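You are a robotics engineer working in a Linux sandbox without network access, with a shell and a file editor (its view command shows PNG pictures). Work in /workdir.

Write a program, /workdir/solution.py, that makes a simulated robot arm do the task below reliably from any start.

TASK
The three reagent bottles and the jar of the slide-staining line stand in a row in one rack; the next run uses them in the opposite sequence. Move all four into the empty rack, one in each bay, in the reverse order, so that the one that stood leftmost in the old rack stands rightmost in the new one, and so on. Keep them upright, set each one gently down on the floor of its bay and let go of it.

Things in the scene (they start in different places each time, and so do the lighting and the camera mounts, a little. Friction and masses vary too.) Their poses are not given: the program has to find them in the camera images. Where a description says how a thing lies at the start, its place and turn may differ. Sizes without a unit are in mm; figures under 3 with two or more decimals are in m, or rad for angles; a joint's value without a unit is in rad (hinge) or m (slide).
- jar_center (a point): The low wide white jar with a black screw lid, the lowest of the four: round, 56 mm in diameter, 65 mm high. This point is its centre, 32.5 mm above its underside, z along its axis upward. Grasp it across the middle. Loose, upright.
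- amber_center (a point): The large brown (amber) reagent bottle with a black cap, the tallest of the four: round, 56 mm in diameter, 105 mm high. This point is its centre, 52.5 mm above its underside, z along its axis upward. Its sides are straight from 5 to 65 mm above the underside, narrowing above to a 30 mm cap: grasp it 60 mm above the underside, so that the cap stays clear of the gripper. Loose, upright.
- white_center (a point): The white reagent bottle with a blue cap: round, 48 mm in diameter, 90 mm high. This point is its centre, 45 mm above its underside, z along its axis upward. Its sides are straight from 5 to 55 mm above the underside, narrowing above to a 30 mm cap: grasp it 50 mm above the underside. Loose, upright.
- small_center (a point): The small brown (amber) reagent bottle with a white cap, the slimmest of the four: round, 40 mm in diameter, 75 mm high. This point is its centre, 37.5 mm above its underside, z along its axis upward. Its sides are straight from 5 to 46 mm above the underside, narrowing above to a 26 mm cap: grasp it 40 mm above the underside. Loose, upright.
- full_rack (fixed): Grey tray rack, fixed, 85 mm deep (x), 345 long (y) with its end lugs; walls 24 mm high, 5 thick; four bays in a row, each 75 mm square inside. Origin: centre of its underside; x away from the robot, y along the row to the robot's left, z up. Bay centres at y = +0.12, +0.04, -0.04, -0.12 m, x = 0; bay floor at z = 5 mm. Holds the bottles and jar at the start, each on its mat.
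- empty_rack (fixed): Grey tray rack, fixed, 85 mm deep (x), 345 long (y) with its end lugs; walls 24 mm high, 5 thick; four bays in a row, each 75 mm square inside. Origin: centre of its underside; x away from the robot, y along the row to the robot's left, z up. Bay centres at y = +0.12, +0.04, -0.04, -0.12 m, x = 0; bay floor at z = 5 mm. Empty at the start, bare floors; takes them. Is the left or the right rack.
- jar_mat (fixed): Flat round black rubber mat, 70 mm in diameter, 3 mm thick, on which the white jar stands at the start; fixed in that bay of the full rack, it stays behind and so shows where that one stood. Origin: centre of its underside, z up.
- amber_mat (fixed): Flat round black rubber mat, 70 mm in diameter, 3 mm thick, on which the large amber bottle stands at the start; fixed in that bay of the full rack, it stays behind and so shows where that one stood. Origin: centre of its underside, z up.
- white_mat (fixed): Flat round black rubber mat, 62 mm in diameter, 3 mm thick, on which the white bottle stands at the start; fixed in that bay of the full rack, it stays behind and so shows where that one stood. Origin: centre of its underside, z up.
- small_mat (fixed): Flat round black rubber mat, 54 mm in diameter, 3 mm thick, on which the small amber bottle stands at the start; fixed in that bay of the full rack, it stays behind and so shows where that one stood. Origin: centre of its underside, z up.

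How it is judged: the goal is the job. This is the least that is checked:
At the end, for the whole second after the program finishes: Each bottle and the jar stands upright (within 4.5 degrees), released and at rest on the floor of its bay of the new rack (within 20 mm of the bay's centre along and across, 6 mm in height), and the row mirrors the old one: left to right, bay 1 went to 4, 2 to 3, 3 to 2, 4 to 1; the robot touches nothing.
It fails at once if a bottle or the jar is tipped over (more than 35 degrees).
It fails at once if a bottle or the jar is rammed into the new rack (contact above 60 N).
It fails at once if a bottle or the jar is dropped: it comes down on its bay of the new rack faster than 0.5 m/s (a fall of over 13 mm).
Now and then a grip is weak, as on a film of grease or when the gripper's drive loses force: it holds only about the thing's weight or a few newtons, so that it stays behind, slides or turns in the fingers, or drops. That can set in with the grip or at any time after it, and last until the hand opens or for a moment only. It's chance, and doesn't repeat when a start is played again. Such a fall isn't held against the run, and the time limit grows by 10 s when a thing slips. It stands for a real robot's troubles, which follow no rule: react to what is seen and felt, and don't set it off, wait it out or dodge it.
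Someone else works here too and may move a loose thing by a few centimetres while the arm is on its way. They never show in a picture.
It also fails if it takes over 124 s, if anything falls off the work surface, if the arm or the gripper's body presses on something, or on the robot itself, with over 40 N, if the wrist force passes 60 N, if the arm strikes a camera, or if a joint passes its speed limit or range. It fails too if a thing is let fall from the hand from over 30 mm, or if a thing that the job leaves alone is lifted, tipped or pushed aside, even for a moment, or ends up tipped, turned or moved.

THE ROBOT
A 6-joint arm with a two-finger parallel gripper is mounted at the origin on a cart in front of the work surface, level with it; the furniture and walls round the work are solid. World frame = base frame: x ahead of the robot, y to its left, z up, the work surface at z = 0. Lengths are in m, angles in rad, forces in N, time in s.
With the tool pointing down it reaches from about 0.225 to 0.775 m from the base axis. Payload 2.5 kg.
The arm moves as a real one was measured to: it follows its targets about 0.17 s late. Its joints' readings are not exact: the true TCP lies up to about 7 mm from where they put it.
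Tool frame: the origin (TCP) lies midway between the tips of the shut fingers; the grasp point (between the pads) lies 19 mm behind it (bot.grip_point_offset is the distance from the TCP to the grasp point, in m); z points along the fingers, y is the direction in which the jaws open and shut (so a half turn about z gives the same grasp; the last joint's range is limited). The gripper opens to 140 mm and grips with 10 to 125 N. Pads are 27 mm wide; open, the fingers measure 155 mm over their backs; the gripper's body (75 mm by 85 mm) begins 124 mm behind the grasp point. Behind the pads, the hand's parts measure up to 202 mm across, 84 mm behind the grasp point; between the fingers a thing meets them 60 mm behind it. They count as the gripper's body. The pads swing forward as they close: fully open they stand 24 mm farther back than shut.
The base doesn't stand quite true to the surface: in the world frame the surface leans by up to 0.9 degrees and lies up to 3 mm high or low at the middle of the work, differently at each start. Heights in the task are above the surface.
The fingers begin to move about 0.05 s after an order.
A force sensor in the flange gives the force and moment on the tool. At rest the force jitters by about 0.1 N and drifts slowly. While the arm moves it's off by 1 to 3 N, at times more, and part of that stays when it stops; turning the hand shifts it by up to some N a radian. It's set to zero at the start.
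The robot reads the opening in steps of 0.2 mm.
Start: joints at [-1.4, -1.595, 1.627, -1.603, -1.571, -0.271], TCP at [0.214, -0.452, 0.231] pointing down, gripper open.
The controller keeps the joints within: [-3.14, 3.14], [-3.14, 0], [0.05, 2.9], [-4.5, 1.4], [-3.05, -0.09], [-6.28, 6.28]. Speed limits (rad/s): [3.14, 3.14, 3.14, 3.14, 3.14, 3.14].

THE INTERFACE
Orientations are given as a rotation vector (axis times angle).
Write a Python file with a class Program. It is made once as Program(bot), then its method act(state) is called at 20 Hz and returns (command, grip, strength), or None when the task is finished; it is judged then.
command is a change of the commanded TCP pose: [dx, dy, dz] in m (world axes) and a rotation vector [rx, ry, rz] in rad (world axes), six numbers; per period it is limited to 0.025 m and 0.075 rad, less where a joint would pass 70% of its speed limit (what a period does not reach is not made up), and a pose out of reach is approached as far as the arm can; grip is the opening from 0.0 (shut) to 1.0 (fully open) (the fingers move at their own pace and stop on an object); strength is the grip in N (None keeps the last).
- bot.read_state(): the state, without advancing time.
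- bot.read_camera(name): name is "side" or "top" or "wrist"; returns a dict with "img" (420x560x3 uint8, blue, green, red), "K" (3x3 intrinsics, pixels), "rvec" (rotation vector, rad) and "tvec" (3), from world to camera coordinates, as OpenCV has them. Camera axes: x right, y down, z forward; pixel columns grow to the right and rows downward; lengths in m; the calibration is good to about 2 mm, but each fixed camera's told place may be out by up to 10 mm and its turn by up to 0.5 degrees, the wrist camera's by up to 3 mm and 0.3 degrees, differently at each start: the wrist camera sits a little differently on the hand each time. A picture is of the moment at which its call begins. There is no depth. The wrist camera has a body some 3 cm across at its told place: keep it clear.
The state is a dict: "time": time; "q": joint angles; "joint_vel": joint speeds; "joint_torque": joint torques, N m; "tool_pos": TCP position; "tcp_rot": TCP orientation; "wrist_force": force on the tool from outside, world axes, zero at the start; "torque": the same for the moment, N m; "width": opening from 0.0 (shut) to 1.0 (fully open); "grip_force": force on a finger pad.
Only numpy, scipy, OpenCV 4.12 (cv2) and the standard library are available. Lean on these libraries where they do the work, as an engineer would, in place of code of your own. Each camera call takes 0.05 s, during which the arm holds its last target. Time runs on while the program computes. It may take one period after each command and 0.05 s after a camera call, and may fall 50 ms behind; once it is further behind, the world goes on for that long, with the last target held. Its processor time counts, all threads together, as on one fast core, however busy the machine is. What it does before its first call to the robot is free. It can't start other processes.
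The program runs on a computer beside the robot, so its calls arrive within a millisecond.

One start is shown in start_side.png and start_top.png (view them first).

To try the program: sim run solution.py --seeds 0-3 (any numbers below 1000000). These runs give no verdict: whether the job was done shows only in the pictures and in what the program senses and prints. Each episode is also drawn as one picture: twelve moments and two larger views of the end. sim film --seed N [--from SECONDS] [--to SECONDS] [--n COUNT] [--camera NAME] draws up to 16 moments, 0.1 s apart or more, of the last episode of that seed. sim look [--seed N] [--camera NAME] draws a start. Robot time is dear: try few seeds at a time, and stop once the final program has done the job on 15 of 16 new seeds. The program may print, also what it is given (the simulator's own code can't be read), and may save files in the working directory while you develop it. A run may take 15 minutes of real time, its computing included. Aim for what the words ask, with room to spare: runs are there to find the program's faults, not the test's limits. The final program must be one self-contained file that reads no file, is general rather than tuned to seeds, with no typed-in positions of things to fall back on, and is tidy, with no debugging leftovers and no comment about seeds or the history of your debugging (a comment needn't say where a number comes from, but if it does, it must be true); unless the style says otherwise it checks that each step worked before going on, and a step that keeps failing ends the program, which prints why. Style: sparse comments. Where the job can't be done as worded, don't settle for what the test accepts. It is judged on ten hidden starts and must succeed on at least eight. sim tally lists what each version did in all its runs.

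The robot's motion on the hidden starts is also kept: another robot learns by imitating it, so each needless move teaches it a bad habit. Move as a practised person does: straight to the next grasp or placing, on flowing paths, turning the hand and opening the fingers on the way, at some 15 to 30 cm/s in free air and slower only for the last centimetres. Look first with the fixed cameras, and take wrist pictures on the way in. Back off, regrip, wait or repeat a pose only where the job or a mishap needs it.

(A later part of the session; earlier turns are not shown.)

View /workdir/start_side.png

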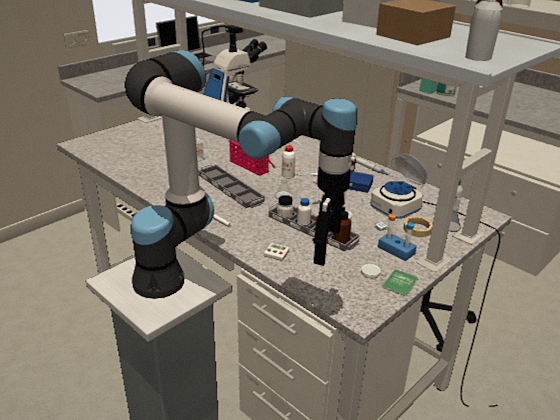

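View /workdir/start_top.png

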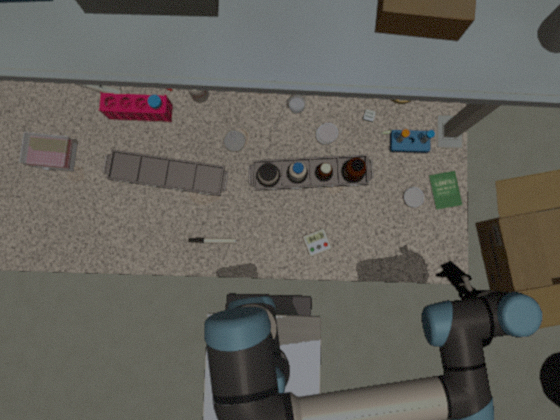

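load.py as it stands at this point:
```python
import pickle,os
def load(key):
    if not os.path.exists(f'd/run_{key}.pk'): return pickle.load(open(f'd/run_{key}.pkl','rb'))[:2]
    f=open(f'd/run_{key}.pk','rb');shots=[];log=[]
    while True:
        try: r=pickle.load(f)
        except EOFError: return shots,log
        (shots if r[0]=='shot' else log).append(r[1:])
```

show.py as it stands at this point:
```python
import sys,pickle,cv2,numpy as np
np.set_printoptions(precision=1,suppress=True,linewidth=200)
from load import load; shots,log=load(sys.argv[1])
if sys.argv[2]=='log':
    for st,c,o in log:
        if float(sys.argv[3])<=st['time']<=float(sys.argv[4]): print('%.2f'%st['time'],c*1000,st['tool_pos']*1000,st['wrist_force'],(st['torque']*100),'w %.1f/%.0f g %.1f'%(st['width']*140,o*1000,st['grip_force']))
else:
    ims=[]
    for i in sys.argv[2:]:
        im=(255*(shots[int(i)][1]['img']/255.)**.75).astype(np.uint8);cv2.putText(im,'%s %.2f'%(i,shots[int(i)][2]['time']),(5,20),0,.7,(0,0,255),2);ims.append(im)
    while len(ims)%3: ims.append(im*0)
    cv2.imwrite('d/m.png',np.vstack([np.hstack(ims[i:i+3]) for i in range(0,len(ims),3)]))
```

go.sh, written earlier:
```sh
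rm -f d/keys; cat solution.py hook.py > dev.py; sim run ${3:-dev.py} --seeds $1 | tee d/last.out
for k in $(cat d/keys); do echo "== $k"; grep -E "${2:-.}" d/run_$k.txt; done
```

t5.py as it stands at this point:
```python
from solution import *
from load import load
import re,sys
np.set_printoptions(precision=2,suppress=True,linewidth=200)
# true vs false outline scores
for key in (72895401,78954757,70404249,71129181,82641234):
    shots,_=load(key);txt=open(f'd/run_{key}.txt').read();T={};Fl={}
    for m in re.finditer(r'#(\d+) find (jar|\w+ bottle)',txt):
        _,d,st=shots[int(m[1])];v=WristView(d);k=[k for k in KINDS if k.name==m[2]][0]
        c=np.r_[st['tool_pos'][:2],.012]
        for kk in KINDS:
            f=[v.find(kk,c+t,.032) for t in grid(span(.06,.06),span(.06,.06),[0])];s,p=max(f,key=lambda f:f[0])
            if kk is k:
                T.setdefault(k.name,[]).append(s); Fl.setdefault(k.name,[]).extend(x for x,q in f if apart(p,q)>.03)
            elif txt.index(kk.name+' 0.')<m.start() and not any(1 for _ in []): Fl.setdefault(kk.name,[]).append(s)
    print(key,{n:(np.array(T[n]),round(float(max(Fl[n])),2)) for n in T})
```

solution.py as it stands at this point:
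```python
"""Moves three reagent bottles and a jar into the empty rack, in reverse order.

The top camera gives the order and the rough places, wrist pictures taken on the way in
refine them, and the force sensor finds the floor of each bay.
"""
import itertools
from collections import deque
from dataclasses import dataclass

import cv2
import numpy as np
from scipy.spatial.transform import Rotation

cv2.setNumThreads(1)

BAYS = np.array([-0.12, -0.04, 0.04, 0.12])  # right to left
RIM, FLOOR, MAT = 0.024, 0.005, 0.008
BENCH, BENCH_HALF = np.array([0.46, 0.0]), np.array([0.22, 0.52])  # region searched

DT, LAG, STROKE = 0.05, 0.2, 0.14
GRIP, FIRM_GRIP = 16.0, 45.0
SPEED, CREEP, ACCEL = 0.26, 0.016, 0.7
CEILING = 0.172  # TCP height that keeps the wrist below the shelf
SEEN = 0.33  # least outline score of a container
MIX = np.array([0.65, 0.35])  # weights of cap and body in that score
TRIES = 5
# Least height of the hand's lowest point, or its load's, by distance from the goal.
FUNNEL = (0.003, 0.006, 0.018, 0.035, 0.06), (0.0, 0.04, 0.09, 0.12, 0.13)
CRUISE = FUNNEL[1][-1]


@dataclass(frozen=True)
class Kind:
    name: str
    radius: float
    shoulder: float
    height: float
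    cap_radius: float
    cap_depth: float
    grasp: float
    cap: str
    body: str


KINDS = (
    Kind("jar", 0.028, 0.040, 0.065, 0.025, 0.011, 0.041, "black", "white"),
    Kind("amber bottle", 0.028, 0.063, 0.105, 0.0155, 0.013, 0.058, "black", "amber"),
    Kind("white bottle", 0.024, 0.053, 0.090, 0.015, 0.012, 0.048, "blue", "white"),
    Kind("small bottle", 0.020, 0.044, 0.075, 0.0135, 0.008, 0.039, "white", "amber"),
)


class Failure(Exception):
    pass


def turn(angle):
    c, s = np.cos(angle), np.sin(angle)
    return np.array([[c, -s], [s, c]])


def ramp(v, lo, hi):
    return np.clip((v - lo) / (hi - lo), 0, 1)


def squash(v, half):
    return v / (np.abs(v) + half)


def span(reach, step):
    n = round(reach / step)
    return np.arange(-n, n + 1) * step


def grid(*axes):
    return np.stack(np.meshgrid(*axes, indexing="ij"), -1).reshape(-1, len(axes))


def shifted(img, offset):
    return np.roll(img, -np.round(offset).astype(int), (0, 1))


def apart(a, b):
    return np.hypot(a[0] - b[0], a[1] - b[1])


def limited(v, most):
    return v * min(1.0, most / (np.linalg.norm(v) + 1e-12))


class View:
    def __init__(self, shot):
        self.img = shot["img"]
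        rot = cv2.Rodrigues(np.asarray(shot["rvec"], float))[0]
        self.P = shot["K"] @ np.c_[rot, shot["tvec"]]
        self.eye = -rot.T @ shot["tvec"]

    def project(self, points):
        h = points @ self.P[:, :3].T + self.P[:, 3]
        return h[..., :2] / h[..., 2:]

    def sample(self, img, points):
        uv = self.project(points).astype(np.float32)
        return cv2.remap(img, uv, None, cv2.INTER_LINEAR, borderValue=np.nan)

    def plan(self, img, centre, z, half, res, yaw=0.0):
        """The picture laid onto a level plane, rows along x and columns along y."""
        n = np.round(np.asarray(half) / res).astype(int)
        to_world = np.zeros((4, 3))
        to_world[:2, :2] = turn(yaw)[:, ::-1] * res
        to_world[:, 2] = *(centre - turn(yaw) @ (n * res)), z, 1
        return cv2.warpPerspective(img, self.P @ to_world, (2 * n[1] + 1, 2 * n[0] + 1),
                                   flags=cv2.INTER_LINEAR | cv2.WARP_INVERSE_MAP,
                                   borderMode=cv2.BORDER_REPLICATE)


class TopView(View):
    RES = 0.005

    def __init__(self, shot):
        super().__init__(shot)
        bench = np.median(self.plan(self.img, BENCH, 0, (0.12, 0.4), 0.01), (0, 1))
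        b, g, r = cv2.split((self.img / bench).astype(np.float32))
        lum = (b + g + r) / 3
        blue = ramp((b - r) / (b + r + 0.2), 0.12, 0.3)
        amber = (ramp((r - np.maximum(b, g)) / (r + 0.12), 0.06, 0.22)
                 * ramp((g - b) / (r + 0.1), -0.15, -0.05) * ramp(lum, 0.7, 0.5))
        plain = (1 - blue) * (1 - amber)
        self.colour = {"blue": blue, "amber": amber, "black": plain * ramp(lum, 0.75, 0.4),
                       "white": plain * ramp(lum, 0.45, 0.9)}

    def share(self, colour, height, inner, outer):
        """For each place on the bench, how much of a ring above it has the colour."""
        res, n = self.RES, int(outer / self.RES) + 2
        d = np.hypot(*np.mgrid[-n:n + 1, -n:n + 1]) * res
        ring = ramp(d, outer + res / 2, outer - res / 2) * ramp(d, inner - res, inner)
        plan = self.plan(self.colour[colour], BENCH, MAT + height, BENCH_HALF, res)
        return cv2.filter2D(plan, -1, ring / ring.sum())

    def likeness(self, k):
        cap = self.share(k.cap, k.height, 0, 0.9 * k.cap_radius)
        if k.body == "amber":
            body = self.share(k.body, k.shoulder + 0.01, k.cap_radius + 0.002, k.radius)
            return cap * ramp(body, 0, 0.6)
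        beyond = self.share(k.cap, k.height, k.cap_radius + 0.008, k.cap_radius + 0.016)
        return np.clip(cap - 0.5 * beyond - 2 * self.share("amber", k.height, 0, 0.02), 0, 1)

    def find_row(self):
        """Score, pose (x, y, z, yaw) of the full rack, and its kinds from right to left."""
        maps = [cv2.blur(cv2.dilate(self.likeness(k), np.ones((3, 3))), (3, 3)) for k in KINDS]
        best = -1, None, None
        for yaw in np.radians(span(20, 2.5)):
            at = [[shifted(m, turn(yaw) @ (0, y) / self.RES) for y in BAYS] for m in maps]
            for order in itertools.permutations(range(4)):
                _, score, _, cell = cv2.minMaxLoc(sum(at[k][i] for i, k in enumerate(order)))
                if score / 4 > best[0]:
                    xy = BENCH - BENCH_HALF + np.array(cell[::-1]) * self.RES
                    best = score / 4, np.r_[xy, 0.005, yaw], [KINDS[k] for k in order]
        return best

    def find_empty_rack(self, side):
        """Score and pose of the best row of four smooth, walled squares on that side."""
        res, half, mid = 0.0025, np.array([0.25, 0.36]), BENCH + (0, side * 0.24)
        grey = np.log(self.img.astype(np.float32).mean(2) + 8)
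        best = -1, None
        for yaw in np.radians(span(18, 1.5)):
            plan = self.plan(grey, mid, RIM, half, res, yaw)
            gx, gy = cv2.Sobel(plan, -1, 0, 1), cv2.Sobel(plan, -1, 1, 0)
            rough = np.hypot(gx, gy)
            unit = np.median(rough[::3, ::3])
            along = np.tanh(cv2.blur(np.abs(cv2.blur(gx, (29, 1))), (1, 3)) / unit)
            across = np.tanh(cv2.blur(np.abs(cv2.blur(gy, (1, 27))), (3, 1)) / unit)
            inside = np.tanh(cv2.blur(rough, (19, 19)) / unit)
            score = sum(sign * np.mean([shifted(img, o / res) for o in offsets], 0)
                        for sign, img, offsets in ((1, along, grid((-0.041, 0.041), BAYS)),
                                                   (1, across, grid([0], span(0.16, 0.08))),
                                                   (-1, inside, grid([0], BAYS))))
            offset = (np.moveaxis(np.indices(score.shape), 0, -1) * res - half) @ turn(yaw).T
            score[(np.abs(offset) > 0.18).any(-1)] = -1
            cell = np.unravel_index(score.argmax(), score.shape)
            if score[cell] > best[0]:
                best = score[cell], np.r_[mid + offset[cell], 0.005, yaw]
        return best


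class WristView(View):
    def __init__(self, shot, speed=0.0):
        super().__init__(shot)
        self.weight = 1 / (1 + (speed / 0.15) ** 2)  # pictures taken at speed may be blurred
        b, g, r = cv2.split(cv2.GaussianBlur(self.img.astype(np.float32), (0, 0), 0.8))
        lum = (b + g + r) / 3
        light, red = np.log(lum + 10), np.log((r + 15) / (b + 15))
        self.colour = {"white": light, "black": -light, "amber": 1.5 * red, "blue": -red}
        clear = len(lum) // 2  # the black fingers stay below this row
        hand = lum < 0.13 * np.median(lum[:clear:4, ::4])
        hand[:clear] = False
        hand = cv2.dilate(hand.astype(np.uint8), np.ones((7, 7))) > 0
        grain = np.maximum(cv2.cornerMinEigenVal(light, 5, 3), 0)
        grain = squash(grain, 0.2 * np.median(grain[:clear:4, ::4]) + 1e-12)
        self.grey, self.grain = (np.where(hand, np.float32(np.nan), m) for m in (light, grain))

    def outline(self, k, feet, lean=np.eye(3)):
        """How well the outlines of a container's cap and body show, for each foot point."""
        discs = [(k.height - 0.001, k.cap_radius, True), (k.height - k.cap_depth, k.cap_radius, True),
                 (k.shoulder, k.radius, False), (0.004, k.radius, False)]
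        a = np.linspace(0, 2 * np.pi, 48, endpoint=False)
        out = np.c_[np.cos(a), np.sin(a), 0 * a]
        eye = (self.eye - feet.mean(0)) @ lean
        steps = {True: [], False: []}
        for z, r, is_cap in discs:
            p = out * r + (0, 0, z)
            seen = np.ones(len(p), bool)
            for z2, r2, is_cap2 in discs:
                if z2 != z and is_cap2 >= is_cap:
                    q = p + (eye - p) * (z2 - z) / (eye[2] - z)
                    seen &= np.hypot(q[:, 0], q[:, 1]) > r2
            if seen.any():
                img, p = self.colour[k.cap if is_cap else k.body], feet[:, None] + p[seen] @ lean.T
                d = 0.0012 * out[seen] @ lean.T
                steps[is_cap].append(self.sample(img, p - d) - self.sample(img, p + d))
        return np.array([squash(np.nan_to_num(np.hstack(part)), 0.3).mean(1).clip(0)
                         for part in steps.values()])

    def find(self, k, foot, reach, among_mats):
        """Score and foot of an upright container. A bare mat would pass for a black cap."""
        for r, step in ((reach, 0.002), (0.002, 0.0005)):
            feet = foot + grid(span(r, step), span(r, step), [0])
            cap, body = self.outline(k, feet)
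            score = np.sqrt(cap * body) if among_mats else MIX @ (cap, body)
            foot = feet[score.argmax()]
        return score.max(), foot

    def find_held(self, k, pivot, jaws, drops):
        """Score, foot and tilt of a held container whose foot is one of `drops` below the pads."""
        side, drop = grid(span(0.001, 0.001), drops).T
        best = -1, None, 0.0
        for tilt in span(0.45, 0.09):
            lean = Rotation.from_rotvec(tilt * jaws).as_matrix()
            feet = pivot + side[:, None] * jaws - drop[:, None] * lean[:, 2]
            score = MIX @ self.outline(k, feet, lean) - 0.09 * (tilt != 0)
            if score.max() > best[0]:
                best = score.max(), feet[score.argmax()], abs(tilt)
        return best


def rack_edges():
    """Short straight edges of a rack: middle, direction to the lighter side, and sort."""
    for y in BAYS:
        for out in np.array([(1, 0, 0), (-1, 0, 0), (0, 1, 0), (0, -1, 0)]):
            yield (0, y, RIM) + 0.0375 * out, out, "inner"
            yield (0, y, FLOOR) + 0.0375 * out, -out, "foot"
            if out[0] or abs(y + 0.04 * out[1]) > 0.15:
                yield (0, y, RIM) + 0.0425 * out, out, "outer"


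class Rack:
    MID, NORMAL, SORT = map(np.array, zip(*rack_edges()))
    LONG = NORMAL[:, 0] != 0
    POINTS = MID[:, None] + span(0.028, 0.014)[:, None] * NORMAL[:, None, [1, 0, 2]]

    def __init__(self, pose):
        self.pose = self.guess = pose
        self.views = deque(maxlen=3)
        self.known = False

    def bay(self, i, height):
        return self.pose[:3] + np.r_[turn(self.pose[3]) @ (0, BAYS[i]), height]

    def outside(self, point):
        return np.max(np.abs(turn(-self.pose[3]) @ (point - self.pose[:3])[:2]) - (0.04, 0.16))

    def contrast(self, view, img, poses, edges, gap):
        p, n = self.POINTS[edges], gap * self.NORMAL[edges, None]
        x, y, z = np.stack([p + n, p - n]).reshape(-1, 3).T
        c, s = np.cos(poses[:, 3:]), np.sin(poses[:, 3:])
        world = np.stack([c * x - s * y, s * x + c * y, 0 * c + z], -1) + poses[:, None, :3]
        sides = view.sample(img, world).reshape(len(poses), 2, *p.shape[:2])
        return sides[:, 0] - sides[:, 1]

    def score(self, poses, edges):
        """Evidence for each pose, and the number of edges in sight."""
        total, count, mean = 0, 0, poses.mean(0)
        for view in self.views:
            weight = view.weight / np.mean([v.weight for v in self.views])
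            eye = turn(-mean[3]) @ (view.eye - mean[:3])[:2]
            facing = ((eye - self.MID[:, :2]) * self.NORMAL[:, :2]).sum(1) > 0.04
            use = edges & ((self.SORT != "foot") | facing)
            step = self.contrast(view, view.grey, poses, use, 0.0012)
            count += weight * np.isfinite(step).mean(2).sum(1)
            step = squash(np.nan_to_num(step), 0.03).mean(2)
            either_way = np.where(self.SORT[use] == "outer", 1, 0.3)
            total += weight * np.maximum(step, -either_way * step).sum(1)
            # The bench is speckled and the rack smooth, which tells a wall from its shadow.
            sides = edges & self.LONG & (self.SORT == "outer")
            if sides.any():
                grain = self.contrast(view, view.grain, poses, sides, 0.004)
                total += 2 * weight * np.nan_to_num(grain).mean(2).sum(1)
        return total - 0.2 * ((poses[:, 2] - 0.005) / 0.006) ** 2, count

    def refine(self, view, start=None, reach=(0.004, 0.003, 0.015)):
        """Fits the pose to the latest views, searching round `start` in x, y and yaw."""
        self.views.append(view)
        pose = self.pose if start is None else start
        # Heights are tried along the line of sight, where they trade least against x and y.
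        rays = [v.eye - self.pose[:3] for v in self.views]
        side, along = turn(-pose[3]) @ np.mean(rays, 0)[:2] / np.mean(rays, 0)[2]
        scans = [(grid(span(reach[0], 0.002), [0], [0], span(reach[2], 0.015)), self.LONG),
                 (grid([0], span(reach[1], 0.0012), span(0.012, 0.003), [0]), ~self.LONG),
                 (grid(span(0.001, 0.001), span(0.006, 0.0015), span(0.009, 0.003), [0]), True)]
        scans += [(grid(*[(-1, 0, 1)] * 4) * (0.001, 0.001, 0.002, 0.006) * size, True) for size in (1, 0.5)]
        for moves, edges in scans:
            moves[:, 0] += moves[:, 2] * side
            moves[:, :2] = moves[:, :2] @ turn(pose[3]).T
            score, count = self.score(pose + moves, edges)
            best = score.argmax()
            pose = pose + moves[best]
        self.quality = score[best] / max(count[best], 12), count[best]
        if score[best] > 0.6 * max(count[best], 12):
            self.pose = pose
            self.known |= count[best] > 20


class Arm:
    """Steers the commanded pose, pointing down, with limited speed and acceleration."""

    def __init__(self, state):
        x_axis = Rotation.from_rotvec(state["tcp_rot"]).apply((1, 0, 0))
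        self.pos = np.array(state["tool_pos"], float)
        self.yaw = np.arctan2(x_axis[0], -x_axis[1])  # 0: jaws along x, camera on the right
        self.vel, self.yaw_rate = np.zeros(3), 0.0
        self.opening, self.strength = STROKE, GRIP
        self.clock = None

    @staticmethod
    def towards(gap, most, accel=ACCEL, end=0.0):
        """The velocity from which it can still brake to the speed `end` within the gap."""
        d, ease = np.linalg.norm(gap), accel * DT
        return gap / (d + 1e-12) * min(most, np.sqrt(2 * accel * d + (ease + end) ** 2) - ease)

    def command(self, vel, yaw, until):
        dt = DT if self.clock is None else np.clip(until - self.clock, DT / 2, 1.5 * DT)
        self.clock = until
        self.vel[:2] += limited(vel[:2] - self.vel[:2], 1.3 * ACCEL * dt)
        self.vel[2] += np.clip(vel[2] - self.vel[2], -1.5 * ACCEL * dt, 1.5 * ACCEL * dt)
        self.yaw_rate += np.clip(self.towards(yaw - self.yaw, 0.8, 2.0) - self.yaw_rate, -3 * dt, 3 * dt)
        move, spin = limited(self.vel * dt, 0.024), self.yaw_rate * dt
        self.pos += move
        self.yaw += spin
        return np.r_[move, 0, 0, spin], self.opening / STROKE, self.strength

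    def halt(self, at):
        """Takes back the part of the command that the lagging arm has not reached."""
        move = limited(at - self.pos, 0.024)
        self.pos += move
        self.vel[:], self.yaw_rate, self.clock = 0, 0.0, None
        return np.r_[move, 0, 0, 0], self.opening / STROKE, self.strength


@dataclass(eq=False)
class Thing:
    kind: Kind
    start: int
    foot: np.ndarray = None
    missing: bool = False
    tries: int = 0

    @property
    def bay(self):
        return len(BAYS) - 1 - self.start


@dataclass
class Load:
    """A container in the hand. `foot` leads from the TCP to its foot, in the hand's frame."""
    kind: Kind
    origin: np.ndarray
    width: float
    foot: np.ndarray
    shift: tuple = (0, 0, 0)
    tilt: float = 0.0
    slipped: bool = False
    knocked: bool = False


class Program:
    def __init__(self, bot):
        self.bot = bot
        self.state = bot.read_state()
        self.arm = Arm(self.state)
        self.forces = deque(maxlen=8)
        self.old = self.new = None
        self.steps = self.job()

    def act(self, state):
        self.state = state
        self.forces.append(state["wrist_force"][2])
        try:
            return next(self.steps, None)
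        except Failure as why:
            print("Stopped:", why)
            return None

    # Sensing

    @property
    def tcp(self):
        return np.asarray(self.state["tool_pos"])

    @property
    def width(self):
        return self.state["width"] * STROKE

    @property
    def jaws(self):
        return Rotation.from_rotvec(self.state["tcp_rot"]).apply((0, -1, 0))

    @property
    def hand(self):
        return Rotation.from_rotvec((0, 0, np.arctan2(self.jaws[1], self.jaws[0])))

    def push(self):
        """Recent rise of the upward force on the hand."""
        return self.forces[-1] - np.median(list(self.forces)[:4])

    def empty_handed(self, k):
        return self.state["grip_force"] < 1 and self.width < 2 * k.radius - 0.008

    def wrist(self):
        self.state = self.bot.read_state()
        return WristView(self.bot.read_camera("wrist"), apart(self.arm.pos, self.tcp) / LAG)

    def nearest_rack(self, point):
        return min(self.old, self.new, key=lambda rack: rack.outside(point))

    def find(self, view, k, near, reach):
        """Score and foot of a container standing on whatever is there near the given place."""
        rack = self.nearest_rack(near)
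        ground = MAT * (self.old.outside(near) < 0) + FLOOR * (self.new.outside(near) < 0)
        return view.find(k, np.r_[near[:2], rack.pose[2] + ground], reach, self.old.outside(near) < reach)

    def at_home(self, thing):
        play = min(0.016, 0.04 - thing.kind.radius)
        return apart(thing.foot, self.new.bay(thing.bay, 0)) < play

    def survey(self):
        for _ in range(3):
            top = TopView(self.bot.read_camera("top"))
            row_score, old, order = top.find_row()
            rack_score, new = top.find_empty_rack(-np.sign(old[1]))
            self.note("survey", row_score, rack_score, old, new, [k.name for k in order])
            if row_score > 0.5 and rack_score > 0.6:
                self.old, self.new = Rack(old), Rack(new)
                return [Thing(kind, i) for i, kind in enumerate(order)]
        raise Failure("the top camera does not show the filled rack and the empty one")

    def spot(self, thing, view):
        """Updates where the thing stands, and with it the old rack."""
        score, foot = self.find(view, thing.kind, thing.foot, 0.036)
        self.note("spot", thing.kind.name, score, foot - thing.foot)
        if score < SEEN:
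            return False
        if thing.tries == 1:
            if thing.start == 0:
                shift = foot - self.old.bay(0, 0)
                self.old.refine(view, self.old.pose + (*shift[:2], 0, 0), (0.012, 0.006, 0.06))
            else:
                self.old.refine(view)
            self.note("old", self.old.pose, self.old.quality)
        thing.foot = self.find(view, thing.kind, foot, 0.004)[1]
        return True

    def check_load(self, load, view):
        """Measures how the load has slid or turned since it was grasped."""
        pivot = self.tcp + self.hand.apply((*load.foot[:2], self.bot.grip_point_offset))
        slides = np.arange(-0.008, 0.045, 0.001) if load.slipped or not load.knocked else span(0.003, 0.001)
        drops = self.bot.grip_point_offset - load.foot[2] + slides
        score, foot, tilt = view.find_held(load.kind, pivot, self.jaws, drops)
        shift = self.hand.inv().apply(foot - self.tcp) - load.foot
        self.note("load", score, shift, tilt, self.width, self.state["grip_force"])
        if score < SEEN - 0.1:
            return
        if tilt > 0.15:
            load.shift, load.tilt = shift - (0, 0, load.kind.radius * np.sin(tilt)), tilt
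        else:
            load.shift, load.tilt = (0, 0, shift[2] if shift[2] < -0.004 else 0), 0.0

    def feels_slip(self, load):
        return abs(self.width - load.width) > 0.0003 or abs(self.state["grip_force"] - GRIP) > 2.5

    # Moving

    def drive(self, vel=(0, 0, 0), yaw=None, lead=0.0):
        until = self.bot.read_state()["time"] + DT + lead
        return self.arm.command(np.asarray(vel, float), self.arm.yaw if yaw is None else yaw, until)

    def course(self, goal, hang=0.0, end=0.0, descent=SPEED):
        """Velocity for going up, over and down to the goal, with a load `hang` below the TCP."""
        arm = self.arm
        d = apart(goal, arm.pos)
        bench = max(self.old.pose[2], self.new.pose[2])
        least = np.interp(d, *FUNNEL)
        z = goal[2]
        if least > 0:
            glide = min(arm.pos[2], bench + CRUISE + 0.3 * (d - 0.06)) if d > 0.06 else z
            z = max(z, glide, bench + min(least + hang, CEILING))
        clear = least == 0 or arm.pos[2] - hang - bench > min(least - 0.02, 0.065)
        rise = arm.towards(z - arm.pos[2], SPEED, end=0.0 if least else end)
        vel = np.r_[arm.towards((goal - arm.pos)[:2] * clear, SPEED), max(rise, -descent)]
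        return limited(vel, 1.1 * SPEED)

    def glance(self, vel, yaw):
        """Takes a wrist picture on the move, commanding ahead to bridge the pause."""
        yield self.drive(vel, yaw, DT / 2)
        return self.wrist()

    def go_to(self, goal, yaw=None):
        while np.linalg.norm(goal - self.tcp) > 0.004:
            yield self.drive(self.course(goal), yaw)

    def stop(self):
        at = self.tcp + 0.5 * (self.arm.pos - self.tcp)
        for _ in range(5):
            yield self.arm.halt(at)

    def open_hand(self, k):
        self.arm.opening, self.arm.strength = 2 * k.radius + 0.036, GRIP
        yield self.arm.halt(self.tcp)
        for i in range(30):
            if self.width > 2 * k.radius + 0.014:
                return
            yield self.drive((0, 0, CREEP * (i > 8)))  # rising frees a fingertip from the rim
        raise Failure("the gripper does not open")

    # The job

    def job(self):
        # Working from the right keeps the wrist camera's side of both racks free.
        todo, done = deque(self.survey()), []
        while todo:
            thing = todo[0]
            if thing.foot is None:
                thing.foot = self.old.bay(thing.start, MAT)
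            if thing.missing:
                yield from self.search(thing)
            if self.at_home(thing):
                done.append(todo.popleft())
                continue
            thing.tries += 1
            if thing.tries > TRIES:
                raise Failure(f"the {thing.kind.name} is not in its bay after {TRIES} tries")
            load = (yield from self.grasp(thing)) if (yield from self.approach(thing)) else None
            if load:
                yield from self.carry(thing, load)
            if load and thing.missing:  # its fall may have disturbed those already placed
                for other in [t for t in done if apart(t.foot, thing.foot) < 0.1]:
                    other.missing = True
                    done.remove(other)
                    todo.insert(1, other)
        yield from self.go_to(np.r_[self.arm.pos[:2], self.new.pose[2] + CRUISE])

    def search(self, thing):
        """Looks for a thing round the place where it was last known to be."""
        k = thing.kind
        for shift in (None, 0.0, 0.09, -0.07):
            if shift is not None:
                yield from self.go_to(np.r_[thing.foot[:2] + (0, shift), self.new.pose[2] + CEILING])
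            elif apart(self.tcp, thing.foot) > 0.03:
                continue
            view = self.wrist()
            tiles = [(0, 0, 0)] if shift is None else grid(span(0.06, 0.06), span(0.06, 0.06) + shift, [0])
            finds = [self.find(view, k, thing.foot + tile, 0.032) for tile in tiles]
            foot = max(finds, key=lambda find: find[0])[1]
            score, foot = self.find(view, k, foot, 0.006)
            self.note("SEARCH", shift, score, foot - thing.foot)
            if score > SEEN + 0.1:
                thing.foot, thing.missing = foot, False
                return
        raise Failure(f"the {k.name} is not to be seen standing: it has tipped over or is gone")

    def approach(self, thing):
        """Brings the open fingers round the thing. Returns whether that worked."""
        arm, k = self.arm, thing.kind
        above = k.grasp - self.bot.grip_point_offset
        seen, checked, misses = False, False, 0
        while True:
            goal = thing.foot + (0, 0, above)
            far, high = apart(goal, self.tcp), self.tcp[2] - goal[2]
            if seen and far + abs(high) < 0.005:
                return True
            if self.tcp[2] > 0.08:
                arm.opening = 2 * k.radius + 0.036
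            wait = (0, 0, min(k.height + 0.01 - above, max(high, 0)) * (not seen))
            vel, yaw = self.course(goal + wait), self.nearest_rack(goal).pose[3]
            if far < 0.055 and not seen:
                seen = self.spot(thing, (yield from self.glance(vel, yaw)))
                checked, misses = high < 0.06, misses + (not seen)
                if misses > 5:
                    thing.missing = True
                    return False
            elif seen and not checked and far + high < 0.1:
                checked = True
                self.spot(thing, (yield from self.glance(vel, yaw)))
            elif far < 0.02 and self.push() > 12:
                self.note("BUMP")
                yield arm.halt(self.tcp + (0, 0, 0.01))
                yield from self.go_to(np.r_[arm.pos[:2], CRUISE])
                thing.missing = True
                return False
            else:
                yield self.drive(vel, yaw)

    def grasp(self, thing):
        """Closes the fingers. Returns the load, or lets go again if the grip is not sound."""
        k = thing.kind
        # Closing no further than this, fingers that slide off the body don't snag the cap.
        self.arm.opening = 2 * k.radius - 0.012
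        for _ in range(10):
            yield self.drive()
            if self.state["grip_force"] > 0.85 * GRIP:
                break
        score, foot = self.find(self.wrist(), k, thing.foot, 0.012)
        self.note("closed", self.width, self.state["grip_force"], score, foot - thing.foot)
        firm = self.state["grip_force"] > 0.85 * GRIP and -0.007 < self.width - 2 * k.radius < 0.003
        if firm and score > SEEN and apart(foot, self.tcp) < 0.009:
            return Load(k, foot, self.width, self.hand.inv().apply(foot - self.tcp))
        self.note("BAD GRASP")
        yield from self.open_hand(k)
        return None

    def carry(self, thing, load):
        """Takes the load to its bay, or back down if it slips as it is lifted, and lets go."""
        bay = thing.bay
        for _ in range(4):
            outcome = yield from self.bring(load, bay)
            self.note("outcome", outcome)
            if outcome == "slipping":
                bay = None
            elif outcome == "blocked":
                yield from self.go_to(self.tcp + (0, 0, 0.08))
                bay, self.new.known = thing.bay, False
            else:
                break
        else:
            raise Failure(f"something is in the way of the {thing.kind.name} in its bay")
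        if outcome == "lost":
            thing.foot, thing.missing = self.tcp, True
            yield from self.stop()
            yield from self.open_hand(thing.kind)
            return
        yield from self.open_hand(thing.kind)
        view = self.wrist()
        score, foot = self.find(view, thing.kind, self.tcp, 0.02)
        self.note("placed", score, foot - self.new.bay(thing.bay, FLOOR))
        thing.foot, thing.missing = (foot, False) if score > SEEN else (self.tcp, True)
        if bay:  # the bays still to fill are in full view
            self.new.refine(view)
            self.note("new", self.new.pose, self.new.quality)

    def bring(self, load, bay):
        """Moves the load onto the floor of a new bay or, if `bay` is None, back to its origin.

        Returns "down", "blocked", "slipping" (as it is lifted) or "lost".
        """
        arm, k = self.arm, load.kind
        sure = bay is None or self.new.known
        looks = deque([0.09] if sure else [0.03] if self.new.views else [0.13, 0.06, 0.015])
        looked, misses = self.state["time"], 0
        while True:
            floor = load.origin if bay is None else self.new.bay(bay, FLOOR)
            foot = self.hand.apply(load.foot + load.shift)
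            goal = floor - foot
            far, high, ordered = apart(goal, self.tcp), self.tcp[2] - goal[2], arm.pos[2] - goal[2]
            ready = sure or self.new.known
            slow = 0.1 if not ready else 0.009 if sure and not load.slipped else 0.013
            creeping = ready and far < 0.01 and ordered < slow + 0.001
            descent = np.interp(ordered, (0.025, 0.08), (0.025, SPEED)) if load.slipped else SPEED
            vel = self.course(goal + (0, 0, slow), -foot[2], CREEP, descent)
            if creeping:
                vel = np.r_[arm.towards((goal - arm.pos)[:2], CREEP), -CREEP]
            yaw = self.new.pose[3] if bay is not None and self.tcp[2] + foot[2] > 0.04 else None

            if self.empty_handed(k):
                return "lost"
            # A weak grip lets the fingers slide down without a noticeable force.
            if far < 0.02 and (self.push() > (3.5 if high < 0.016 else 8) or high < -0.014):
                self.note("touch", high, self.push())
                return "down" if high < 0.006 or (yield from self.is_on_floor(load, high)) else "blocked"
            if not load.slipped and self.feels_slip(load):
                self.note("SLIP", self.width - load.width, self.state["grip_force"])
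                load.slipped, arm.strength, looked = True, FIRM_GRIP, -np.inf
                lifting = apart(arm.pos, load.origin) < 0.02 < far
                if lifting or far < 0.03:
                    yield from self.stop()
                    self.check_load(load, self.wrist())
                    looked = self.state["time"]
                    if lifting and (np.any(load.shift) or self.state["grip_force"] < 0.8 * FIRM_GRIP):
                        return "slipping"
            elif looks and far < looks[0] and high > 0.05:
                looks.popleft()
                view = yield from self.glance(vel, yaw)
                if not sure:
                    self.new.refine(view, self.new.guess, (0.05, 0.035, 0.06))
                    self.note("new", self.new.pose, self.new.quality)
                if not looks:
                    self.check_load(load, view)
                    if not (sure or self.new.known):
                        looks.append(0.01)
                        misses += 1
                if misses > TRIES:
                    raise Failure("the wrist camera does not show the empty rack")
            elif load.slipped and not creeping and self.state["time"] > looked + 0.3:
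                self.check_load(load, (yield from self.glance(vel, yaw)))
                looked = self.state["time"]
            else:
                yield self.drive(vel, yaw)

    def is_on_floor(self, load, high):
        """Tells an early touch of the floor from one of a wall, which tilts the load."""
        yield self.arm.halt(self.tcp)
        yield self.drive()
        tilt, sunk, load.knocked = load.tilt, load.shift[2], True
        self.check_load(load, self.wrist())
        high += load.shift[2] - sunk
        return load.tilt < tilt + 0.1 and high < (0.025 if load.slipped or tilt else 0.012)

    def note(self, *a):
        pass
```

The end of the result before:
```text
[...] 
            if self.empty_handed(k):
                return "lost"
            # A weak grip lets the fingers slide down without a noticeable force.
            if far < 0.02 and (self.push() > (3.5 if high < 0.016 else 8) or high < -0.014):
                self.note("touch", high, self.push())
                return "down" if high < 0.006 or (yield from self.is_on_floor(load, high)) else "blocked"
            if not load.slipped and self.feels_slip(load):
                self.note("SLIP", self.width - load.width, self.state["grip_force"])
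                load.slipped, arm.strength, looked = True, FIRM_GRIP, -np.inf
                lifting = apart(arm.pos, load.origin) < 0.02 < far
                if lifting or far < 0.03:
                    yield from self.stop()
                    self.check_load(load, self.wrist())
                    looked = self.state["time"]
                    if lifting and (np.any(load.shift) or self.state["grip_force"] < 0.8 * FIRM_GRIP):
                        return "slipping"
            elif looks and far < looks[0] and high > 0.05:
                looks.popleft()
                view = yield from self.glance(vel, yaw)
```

```bash
cd /workdir; cat > clear.py <<'E'
import re,sys,numpy as np
from load import load
# height of the lowest carried point (or TCP) when 30 mm from the pick / place point
out={}
for key in sys.argv[1:]:
    txt=open(f'd/run_{key}.txt').read();_,log=load(key)
    t=np.array([l[0]['time'] for l in log]);p=np.array([l[0]['tool_pos'] for l in log])
    for m in re.finditer(r'^(\S+) #\d+ (closed|placed)',txt,re.M):
        i=np.searchsorted(t,float(m[1])-.01);d=np.hypot(*(p-p[i])[:,:2].T)
        for nm,sl in (('leave',slice(i,None)),('arrive',slice(i,None,-1))):
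            dd,z=d[sl],p[sl,2]
            if dd.max()<.05: continue
            j=np.argmax(dd>.04);loaded=(m[2]=='closed')==(nm=='leave')
            h=np.interp([.012,.02,.03],np.maximum.accumulate(dd[:j+1]),z[:j+1])
            out.setdefault((nm,'loaded' if loaded else 'empty'),[]).append((h-p[i,2]+(.008 if m[2]=='closed' else .005)+(0 if loaded else .03))*1000)
for k,v in out.items(): print(k,'min',np.min(v,0).round(),'median',np.median(v,0).round())
E
python3 clear.py 79616772 79318499 80019886 81975885 79132693
python3 - <<'E'
s=open('solution.py').read()
s=s.replace('''> min(least - 0.02, 0.065)''','''> min(least - 0.02, 0.09)''')
s=s.replace("return limited(vel, 1.1 * SPEED)","return limited(vel, 0.3)")
s=s.replace("            if self.tcp[2] > 0.08:\n","            if self.tcp[2] > 0.12:\n")
s=s.replace('''        return np.array([squash(np.nan_to_num(np.hstack(part)), 0.3).mean(1).clip(0)
                         for part in steps.values()])''','''        return np.array([squash(np.nan_to_num(np.hstack(part)), 0.3).mean(1).clip(0)
                         if part else np.zeros(len(feet)) for part in steps.values()])''')
s=s.replace('''        rays = [v.eye - self.pose[:3] for v in self.views]
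        side, along = turn(-pose[3]) @ np.mean(rays, 0)[:2] / np.mean(rays, 0)[2]
''','''        ray = np.mean([v.eye for v in self.views], 0) - pose[:3]
        side = (turn(-pose[3]) @ ray[:2])[0] / ray[2]
''').replace("# Heights are tried along the line of sight, where they trade least against x and y.","# A change of height shifts the long walls sideways in the picture; `side` offsets that.")
s=s.replace("np.r_[xy, 0.005, yaw]","np.r_[xy, LEVEL, yaw]").replace("offset[cell], 0.005, yaw]","offset[cell], LEVEL, yaw]").replace("(poses[:, 2] - 0.005)","(poses[:, 2] - LEVEL)")
s=s.replace("BENCH, BENCH_HALF =","LEVEL = 0.005  # typical height of the bench as the arm measures it\nBENCH, BENCH_HALF =")
s=s.replace('''        try:
            return next(self.steps, None)''','''        try:
            if state["time"] > TIME_LIMIT:
                raise Failure("out of time")
            return next(self.steps, None)''').replace("TRIES = 5","TRIES, TIME_LIMIT = 5, 120.0")
s=s.replace("if misses > 5:","if misses > TRIES:")
s=s.replace("    def go_to(self, goal, yaw=None):","    def go_to(self, goal):").replace("self.drive(self.course(goal), yaw)","self.drive(self.course(goal))")
s=s.replace('''                return "down" if high < 0.006 or (yield from self.is_on_floor(load, high)) else "blocked"
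            if not load.slipped''','''                outcome = "down" if high < 0.006 else (yield from self.judge_touch(load, high))
                if outcome:
                    return outcome
            elif not load.slipped''')
a=s.index("    def is_on_floor");b=s.index("    def note")
s=s[:a]+'''    def judge_touch(self, load, high):
        """Tells whether an early touch is the floor, a wall (which tilts the load) or nothing."""
        free = self.forces[-1] - self.push()
        yield self.arm.halt(self.tcp)
        yield self.drive()
        tilt, sunk, load.knocked = load.tilt, load.shift[2], True
        self.check_load(load, self.wrist())
        if load.tilt > tilt + 0.1:
            return "blocked"
        if self.forces[-1] < free + 2.5:
            return None
        high += load.shift[2] - sunk
        return "down" if high < (0.025 if load.slipped or tilt else 0.012) else "blocked"

'''+s[b:]
# operator messages
s=s.replace('''                load.slipped, arm.strength, looked''','''                print(f"The {k.name} slips: gripping harder")
                load.slipped, arm.strength, looked''')
s=s.replace('''            if outcome == "slipping":
''','''            if outcome != "down":
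                print(f"The {thing.kind.name} is {outcome}")
            if outcome == "slipping":
''')
s=s.replace('''        self.note("BAD GRASP")
''','''        print(f"The grip on the {k.name} is not sound")
''')
s=s.replace('''                self.note("BUMP")
''','''                print(f"The fingers touched something on the way to the {k.name}")
''')
s=s.replace('''                done.append(todo.popleft())
''','''                print(f"The {thing.kind.name} stands in bay {thing.bay + 1} from the right")
                done.append(todo.popleft())
''')
open('solution.py','w').write(s)
E
bash go.sh 109-112 'SLIP|placed|touch|SEARCH' | grep -v -e drawn -e stands; python3 clear.py $(cat d/keys)
```

```text
('leave', 'loaded') min [ 88.  97. 105.] median [ 88.  97. 105.]
('arrive', 'empty') min [ 96. 111. 114.] median [111. 119. 126.]
('leave', 'empty') min [79. 88. 96.] median [102. 111. 118.]
('arrive', 'loaded') min [ 97. 111. 119.] median [104. 116. 124.]
seed 109: ran (31.83 s, 0.08 s of it while the program computed)
  peaks (forces smoothed over 0.04 s; joint_speed as a share of its limit): {'wrist_N': 20.76, 'joint_speed': 0.41}
  printed:
    key 76602718
seed 110: ran (29.93 s, 0.08 s of it while the program computed)
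  peaks (forces smoothed over 0.04 s; joint_speed as a share of its limit): {'wrist_N': 14.81, 'joint_speed': 0.4}
  printed:
    key 70736145
    The small bottle slips: gripping harder
    The amber bottle slips: gripping harder
seed 111: ran (30.97 s, 0.07 s of it while the program computed)
  peaks (forces smoothed over 0.04 s; joint_speed as a share of its limit): {'wrist_N': 28.57, 'joint_speed': 0.34}
  printed:
    key 78005387
seed 112: ran (32.53 s, 0.08 s of it while the program computed)
  peaks (forces smoothed over 0.04 s; joint_speed as a share of its limit): {'wrist_N': 29.44, 'joint_speed': 0.38}
  printed:
    key 71120413
    The small bottle slips: gripping harder
    The small bottle is slipping
4 run
== 71120413
6.38 #6 touch -0.0017 16.9117
6.53 #7 placed 0.7248 [ 0.8 -0.6  0. ]
11.68 #11 touch 0.0011 14.4996
11.83 #12 placed 0.4786 [0.3 0.8 0. ]
15.28 #15 SLIP -0.0005 15.9831
18.63 #19 touch -0.0148 0.3805
18.78 #20 placed 0.7484 [-56.5 441.    4. ]
22.78 #23 touch 0.0045 14.2035
22.93 #24 placed 0.7268 [0.8 1.8 0. ]
30.28 #28 touch 0.0043 13.6449
30.43 #29 placed 0.5830 [-0.3  2.4  0. ]
== 70736145
4.23 #3 SLIP -0.0003 16.0591
7.28 #13 touch 0.0055 12.1580
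7.43 #14 placed 0.6843 [-0.9  1.1  0. ]
14.98 #18 touch 0.0030 13.0453
15.13 #19 placed 0.5756 [-0.3  1.1  0. ]
19.73 #22 SLIP -0.0003 15.6403
22.38 #28 touch 0.0006 13.5735
22.53 #29 placed 0.6763 [-1.2  0.1  0. ]
27.63 #33 touch 0.0012 11.4931
27.78 #34 placed 0.5416 [0.1 0.6 0. ]
== 76602718
7.48 #6 touch -0.0015 11.9259
7.63 #7 placed 0.5523 [1.2 0.2 0. ]
16.13 #11 touch 0.0025 11.8894
16.28 #12 placed 0.6026 [0.3 0.7 0. ]
23.33 #16 touch 0.0077 14.2985
23.63 #18 placed 0.6230 [-1.3  2.1  0. ]
29.58 #22 touch 0.0036 17.9426
29.73 #23 placed 0.5833 [-0.1  1.7  0. ]
== 78005387
6.53 #6 touch 0.0060 20.4039
6.83 #8 placed 0.5587 [-0.8  2.1  0. ]
13.03 #12 touch -0.0000 17.3463
13.18 #13 placed 0.6437 [0.7 0.3 0. ]
20.43 #17 touch 0.0021 13.7538
20.57 #18 placed 0.5689 [0.4 1.3 0. ]
28.73 #22 touch 0.0050 16.5674
28.88 #23 placed 0.5660 [-0.2  1.9  0. ]
('leave', 'loaded') min [108. 115. 120.] median [109. 115. 121.]
('arrive', 'empty') min [ 94. 107. 113.] median [110. 119. 123.]
('leave', 'empty') min [ 97. 103. 107.] median [121. 126. 130.]
('arrive', 'loaded') min [ 94. 103. 110.] median [103. 114. 122.]
```

```bash
cd /workdir; sed -n '/^14\./,/^20\./p' d/run_71120413.txt; python3 show.py 71120413 log 15.0 18.8 | awk 'NR<22||NR%4==0'; grep -E 'load|SLIP' d/run_70736145.txt;  python3 show.py 70736145 log 3.95 4.6;python3 show.py 70736145 log 19.3 20.0; grep -E 'old|new|load|touch' d/run_76602718.txt
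```

```text
14.68 #15 closed 0.0381 16.5339 0.7217 [-3.5  0.5  0. ]
15.28 #15 SLIP -0.0005 15.9831
15.53 #16 load 0.6506 [ 1. -0. -3.] 0.0000 0.0371 18.0192
15.53 #16 outcome slipping
15.63 #17 load 0.6524 [ 1.  0. -3.] 0.0000 0.0371 18.0195
15.93 #18 load 0.6507 [ 1. -0. -3.] 0.0000 0.0371 18.0218
16.33 #19 load 0.6854 [ 1. -0. -3.] 0.0000 0.0371 18.0290
18.63 #19 touch -0.0148 0.3805
18.63 #19 outcome down
18.78 #20 placed 0.7484 [-56.5 441.    4. ]
18.88 #21 spot small bottle 0.7463 [-1.   0.5  0. ]
19.43 #22 closed 0.0376 16.4900 0.6886 [-3.  1.  0.]
21.58 #23 load 0.6421 [ 0. -0. -1.] 0.0000 0.0376 16.4659
22.78 #23 touch 0.0045 14.2035
22.78 #23 outcome down
22.93 #24 placed 0.7268 [0.8 1.8 0. ]
22.93 #24 new [ 513.6 -167.4    2.   -90.5] [86. 57.]
25.48 #25 spot white bottle 0.6286 [-1.5 -0.5  0. ]
25.48 #25 old [ 448.7  192.3    2.  -186.5] [91. 78.]
25.63 #26 spot white bottle 0.6760 [ 0.5 -1.   0. ]
25.63 #26 old [ 448.7  192.3    2.  -186.5] [94. 72.]
26.38 #27 closed 0.0455 15.6674 0.7471 [-3.5 -0.5  0. ]
29.13 #28 load 0.6314 [-0.  0.  1.] 0.0000 0.0455 15.9401
30.28 #28 touch 0.0043 13.6449
30.28 #28 outcome down
30.43 #29 placed 0.5830 [-0.3  2.4  0. ]
15.03 [456.4 232.1 103.7] [456.3 232.   55.2] [-0.4 -0.1 -1.5] [ 1.5 -3.8 -0.3] w 38.1/28 g 15.9
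15.08 [456.4 232.1 115.2] [456.6 232.1  65.8] [-0.2 -0.7 -1.5] [ 0.8 -4.1 -0.2] w 38.1/28 g 15.9
15.13 [456.7 229.8 124.4] [456.8 232.1  77.4] [ 0.1 -0.6 -1.3] [ 0.8 -3.5  0.7] w 38.1/28 g 15.9
15.18 [457.3 225.3 132.6] [456.9 232.1  89.5] [-0.4 -0.6 -0.7] [ 4.  -2.   0.8] w 38.1/28 g 15.9
15.23 [458.2 218.5 139.6] [457.1 231.8 101.1] [ 0.1  0.1 -1.2] [10.4 -1.9  0.7] w 38.1/28 g 15.9
15.28 [457.8 224.5 125.7] [457.4 230.4 111.8] [-1.1  0.3 -0.3] [22.6  8.5  2.4] w 37.6/28 g 16.0
15.33 [457.8 224.5 125.7] [457.7 227.6 121.1] [ 0.4 -1.1  1.1] [-4.9  0.4  1. ] w 37.1/28 g 17.9
15.38 [457.8 224.5 125.7] [458.5 225.4 126.7] [ 0.8 -2.3  2.3] [-12.6  -9.9   1.4] w 37.1/28 g 18.0
15.43 [457.8 224.5 125.7] [458.3 224.6 127.4] [-0.1 -0.8 -0.5] [-2.8 -2.8  0.1] w 37.1/28 g 18.0
15.48 [457.8 224.5 125.7] [458.  224.4 126.8] [-0.1 -0.5 -1.2] [-0.9 -1.9  0.2] w 37.1/28 g 18.0
15.53 [457.4 226.7 123. ] [457.8 224.4 126.3] [ 0.  -0.6 -0.7] [ 0.5 -2.1  1.6] w 37.1/28 g 18.0
15.63 [456.7 231.2 113.2] [457.7 224.5 125.8] [ 0.1 -0.5 -0.5] [-0.8 -3.4  1.6] w 37.1/28 g 18.0
15.73 [456.6 232.1 104. ] [457.6 225.5 124.5] [ 0.  -1.2  0. ] [-4.3 -1.7  1.1] w 37.1/28 g 18.0
15.78 [456.5 232.3  92.6] [457.7 226.8 122.3] [ 0.4 -0.7  0.9] [-1.3 -3.  -0.2] w 37.1/28 g 18.0
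15.83 [456.5 232.3  83.7] [457.6 228.6 117.7] [ 0.7 -0.2  0.4] [ 4.6 -2.3  0.2] w 37.1/28 g 18.0
15.88 [456.5 232.3  73.1] [457.4 230.1 110.8] [ 0.5 -0.3  0.1] [ 5.3 -3.5  1. ] w 37.1/28 g 18.0
15.93 [456.5 232.3  65.9] [457.2 231.1 102.4] [0.1 0.2 0.5] [ 5.7 -1.5  0.9] w 37.1/28 g 18.0
16.03 [456.5 232.3  62.7] [456.7 231.9  85.2] [ 0.7 -0.1 -0.8] [2.1 0.9 0.8] w 37.1/28 g 18.0
16.08 [456.5 232.3  60.1] [456.6 232.1  78.8] [ 0.5 -0.4  0.1] [ 3.3 -3.3  0.8] w 37.1/28 g 18.0
16.13 [456.5 232.3  58.1] [456.6 232.2  73.1] [ 0.8 -0.3 -0.3] [ 2.9 -2.5 -0.1] w 37.1/28 g 18.0
16.18 [456.5 232.3  56.5] [456.5 232.2  68.4] [-0.3 -0.5 -0.6] [ 2.7 -2.2 -0.1] w 37.1/28 g 18.0
16.33 [456.5 232.3  51.5] [456.4 232.3  59.3] [ 0.4 -1.2 -0.7] [ 1.9 -3.4  0.2] w 37.1/28 g 18.0
16.58 [456.5 232.3  46.5] [456.5 232.3  51.7] [ 0.4 -1.1 -0.3] [ 1.8 -2.5  1.1] w 37.1/28 g 18.0
16.78 [456.5 232.3  42.9] [456.5 232.3  46.7] [ 0.2 -0.8 -0.2] [ 2.4 -2.4  1.2] w 37.1/28 g 18.0
16.98 [456.5 232.3  39.7] [456.5 232.3  42.9] [ 0.2 -0.4 -0.4] [ 2.3 -2.7  1. ] w 37.1/28 g 18.0
17.18 [456.5 232.3  36.5] [456.5 232.3  39.7] [-0.  -0.7 -0.5] [ 2.6 -2.1  0.7] w 37.1/28 g 18.0
17.38 [456.5 232.3  33.3] [456.5 232.3  36.5] [-0.1 -0.7 -0.4] [ 1.7 -3.3  1. ] w 37.1/28 g 18.0
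17.58 [456.5 232.3  30.1] [456.5 232.4  33.4] [-1.3 -0.6  2.8] [ 5.3 45.1  1.1] w 37.1/28 g 19.2
17.78 [456.5 232.3  26.9] [456.5 232.4  30.3] [-1.2 -0.6  3.5] [ 8.4 47.5  1. ] w 37.1/28 g 21.2
17.98 [456.5 232.3  23.7] [456.6 232.4  27.1] [-1.  -0.8  2.3] [ 9.  29.9  1. ] w 37.4/28 g 19.0
18.18 [456.5 232.3  20.5] [456.7 232.4  23.9] [-0.2 -0.7  2.1] [ 6.5 -0.8  3. ] w 37.6/28 g 18.3
18.38 [456.5 232.3  17.3] [456.8 232.4  20.8] [ 0.8 -0.5  2.1] [  6.9 -24.6   2.5] w 37.6/28 g 18.3
18.58 [456.5 232.3  14.1] [456.8 232.4  17.5] [ 0.3 -1.2  1.7] [  0.6 -20.    1.3] w 37.6/28 g 18.3
18.78 [454.1 233.7  22.7] [457.  232.2  15.9] [ 25.3  -1.9 -19.5] [ -71.6 -920.5  -30.1] w 59.7/76 g 12.3
4.23 #3 SLIP -0.0003 16.0591
4.28 #4 load 0.6457 [-0.  0.  0.] 0.0000 0.0388 8.3232
4.63 #5 load 0.6429 [ 0.  0. -1.] 0.0000 0.0368 49.5774
5.03 #6 load 0.6501 [-0.  0. -1.] 0.0000 0.0368 49.6045
5.38 #8 load 0.6695 [-0. -0. -1.] 0.0000 0.0368 49.6124
5.78 #10 load 0.6466 [ 0. -0. -2.] 0.0000 0.0368 49.6140
5.88 #11 load 0.6446 [-0.  0. -1.] 0.0000 0.0368 49.6156
6.28 #12 load 0.6839 [-0. -0. -1.] 0.0000 0.0368 49.6142
6.63 #13 load 0.7054 [ 0. -0. -1.] 0.0000 0.0368 49.6141
13.73 #18 load 0.5819 [-0.  0.  1.] 0.0000 0.0470 15.9608
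19.73 #22 SLIP -0.0003 15.6403
19.78 #23 load 0.6425 [-0.  0. -6.] 0.0000 0.0510 51.4677
20.18 #24 load 0.6324 [-0.  0. -6.] 0.0000 0.0510 51.5114
20.28 #25 load 0.6398 [ 0. -0. -6.] 0.0000 0.0510 51.5156
20.58 #26 load 0.6394 [ 0. -0. -5.] 0.0000 0.0510 51.5267
20.98 #27 load 0.6362 [-0. -0. -6.] 0.0000 0.0510 51.5291
21.38 #28 load 0.6279 [ 1.  0. -5.] 0.0000 0.0510 51.5273
26.28 #33 load 0.3669 [-0.  0. -1.] 0.0000 0.0542 16.2649
3.98 [486.3 -40.1 155.6] [485.  -93.5 155.6] [-0.6 -0.9 -0.2] [ 3.5 -5.7 -0.2] w 38.6/28 g 16.1
4.03 [486.8 -27.1 155.6] [485.4 -80.6 155.6] [-0.9 -0.5 -0.7] [ 3.9 -7.3  1. ] w 38.6/28 g 16.1
4.08 [487.3 -14.1 155.6] [485.9 -67.6 155.6] [-1.1 -0.7 -0.9] [ 3.2 -6.9  0. ] w 38.6/28 g 16.1
4.13 [487.8  -1.1 155.6] [486.4 -54.6 155.6] [-1.5 -0.5 -0.7] [ 5.7 -6.7  0.3] w 38.6/28 g 16.1
4.18 [488.3  11.9 155.6] [486.9 -41.6 155.6] [-1.3 -0.5 -0.3] [ 5.  -6.5  0.3] w 38.6/28 g 16.1
4.23 [489.   31.4 155.6] [487.4 -28.6 155.5] [-1.6 -1.1 -1.1] [ 4.6 -6.3  0.6] w 38.3/28 g 16.1
4.28 [489.7  50.9 155.6] [487.8 -15.6 155.5] [-1.4 -2.  -0.7] [-3.9 -5.8  1.7] w 38.8/28 g 8.3
4.38 [490.2  63.8 155.6] [488.8  11.1 155.5] [-2.  -0.  -0.1] [15.3 -5.9  0.2] w 36.8/28 g 49.5
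4.43 [490.7  76.8 155.6] [489.2  22.9 155.6] [-1.6 -1.6  0. ] [-5.4 -6.2  0.9] w 36.8/28 g 49.5
4.48 [491.1  89.8 155.6] [489.7  35.7 155.5] [-1.5 -0.2 -0.2] [ 2.1 -7.2  0. ] w 36.8/28 g 49.6
4.53 [491.6 102.8 155.6] [490.2  48.8 155.5] [-0.9 -0.9 -0.7] [ 5.8 -6.4  0.5] w 36.8/28 g 49.6
4.58 [492.3 122.3 155.6] [490.7  61.9 155.5] [-1.3 -0.2 -0.4] [ 6.6 -6.5 -0.6] w 36.8/28 g 49.6
19.33 [495.1 -64.4 177.7] [ 486.7 -116.8  176.1] [-0.3 -1.  -2. ] [ 1.5 -6.   0.3] w 53.2/44 g 16.2
19.38 [497.3 -51.6 177.7] [ 488.9 -104.2  176.8] [-1.1 -0.7 -2.3] [ 2.7 -7.5 -0.9] w 53.2/44 g 16.2
19.43 [499.4 -38.8 177.7] [491.  -91.5 177.1] [-1.  -0.1 -2.4] [ 3.6 -7.1  0.1] w 53.2/44 g 16.2
19.48 [501.6 -26.  177.7] [493.2 -78.8 177.3] [-1.9 -0.3 -3. ] [ 3.6 -7.   0.8] w 53.2/44 g 16.2
19.53 [503.8 -13.2 177.7] [495.3 -66.  177.4] [-1.2 -1.2 -2.7] [ 4.  -8.1  0.1] w 53.2/44 g 16.2
19.58 [506.   -0.4 177.7] [497.5 -53.2 177.5] [-1.7 -0.8 -2.5] [ 5.1 -7.3  0.7] w 53.2/44 g 16.2
19.63 [508.1  12.5 177.7] [499.7 -40.4 177.5] [-1.8 -0.8 -2.9] [ 5.5 -8.3  0.7] w 53.2/44 g 16.2
19.68 [510.3  25.3 177.7] [501.8 -27.7 177.5] [-1.  -1.5 -2.8] [ 5.  -8.5 -0.2] w 53.2/44 g 16.2
19.73 [513.6  44.5 177.7] [504.  -14.9 177.5] [-0.4 -0.1 -0.5] [ 21.5 -37.2  -0.6] w 53.0/44 g 15.6
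19.78 [516.8  63.7 180.1] [506.2  -2.  177.5] [-1.2 -2.6 -3. ] [-5.3 -7.6  1. ] w 51.0/44 g 51.5
19.88 [519.   76.5 180. ] [510.7  24.4 177.6] [-0.8  0.2 -2.8] [19.3 -9.7  0.2] w 51.0/44 g 51.5
19.93 [521.2  89.4 180. ] [512.5  36.  177.9] [-1.  -1.6 -2.5] [-9.8 -3.9  1.4] w 51.0/44 g 51.5
19.98 [523.4 102.2 180. ] [514.7  48.6 178.6] [-0.7 -0.3 -1.9] [ 2.2 -9.  -0.5] w 51.0/44 g 51.5
1.18 #1 old [ 453.9 -262.5    9.   -66.3] [101.  14.]
1.43 #2 old [ 453.8 -262.3    9.   -66.3] [96. 25.]
5.48 #4 new [459.7 309.    8.    3. ] [83. 25.]
5.83 #5 new [459.5 309.2   5.    3. ] [82. 49.]
6.03 #6 new [458.5 310.4  -0.    3. ] [88. 64.]
6.03 #6 load 0.4654 [-0. -0. -1.] 0.0000 0.0386 15.7389
7.48 #6 touch -0.0015 11.9259
7.63 #7 new [458.6 310.9   1.    3. ] [89. 56.]
11.03 #8 old [ 454.3 -262.3    9.   -66.3] [93. 48.]
11.23 #9 old [ 455.  -262.4   12.   -66.3] [94. 53.]
14.83 #11 load 0.3948 [ 0. -0.  0.] 0.0000 0.0542 16.2087
16.13 #11 touch 0.0025 11.8894
16.28 #12 new [458.6 310.9   1.    6. ] [95. 53.]
19.03 #13 old [ 455.3 -261.4   15.   -69.3] [90. 69.]
19.18 #14 old [ 455.3 -260.7   15.   -69.3] [90. 70.]
22.33 #16 load 0.6539 [ 0. -0.  0.] 0.0000 0.0530 16.2262
23.33 #16 touch 0.0077 14.2985
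23.43 #17 load 0.6564 [ 0. -0.  0.] 0.0000 0.0530 17.7330
23.63 #18 new [459.6 310.2   5.    6. ] [101.  49.]
25.73 #19 old [ 455.3 -260.2   14.   -72.3] [89. 71.]
25.88 #20 old [ 455.2 -260.2   13.   -75.3] [93. 66.]
28.33 #22 load 0.5246 [0. 0. 0.] 0.0000 0.0457 16.0262
29.58 #22 touch 0.0036 17.9426
```

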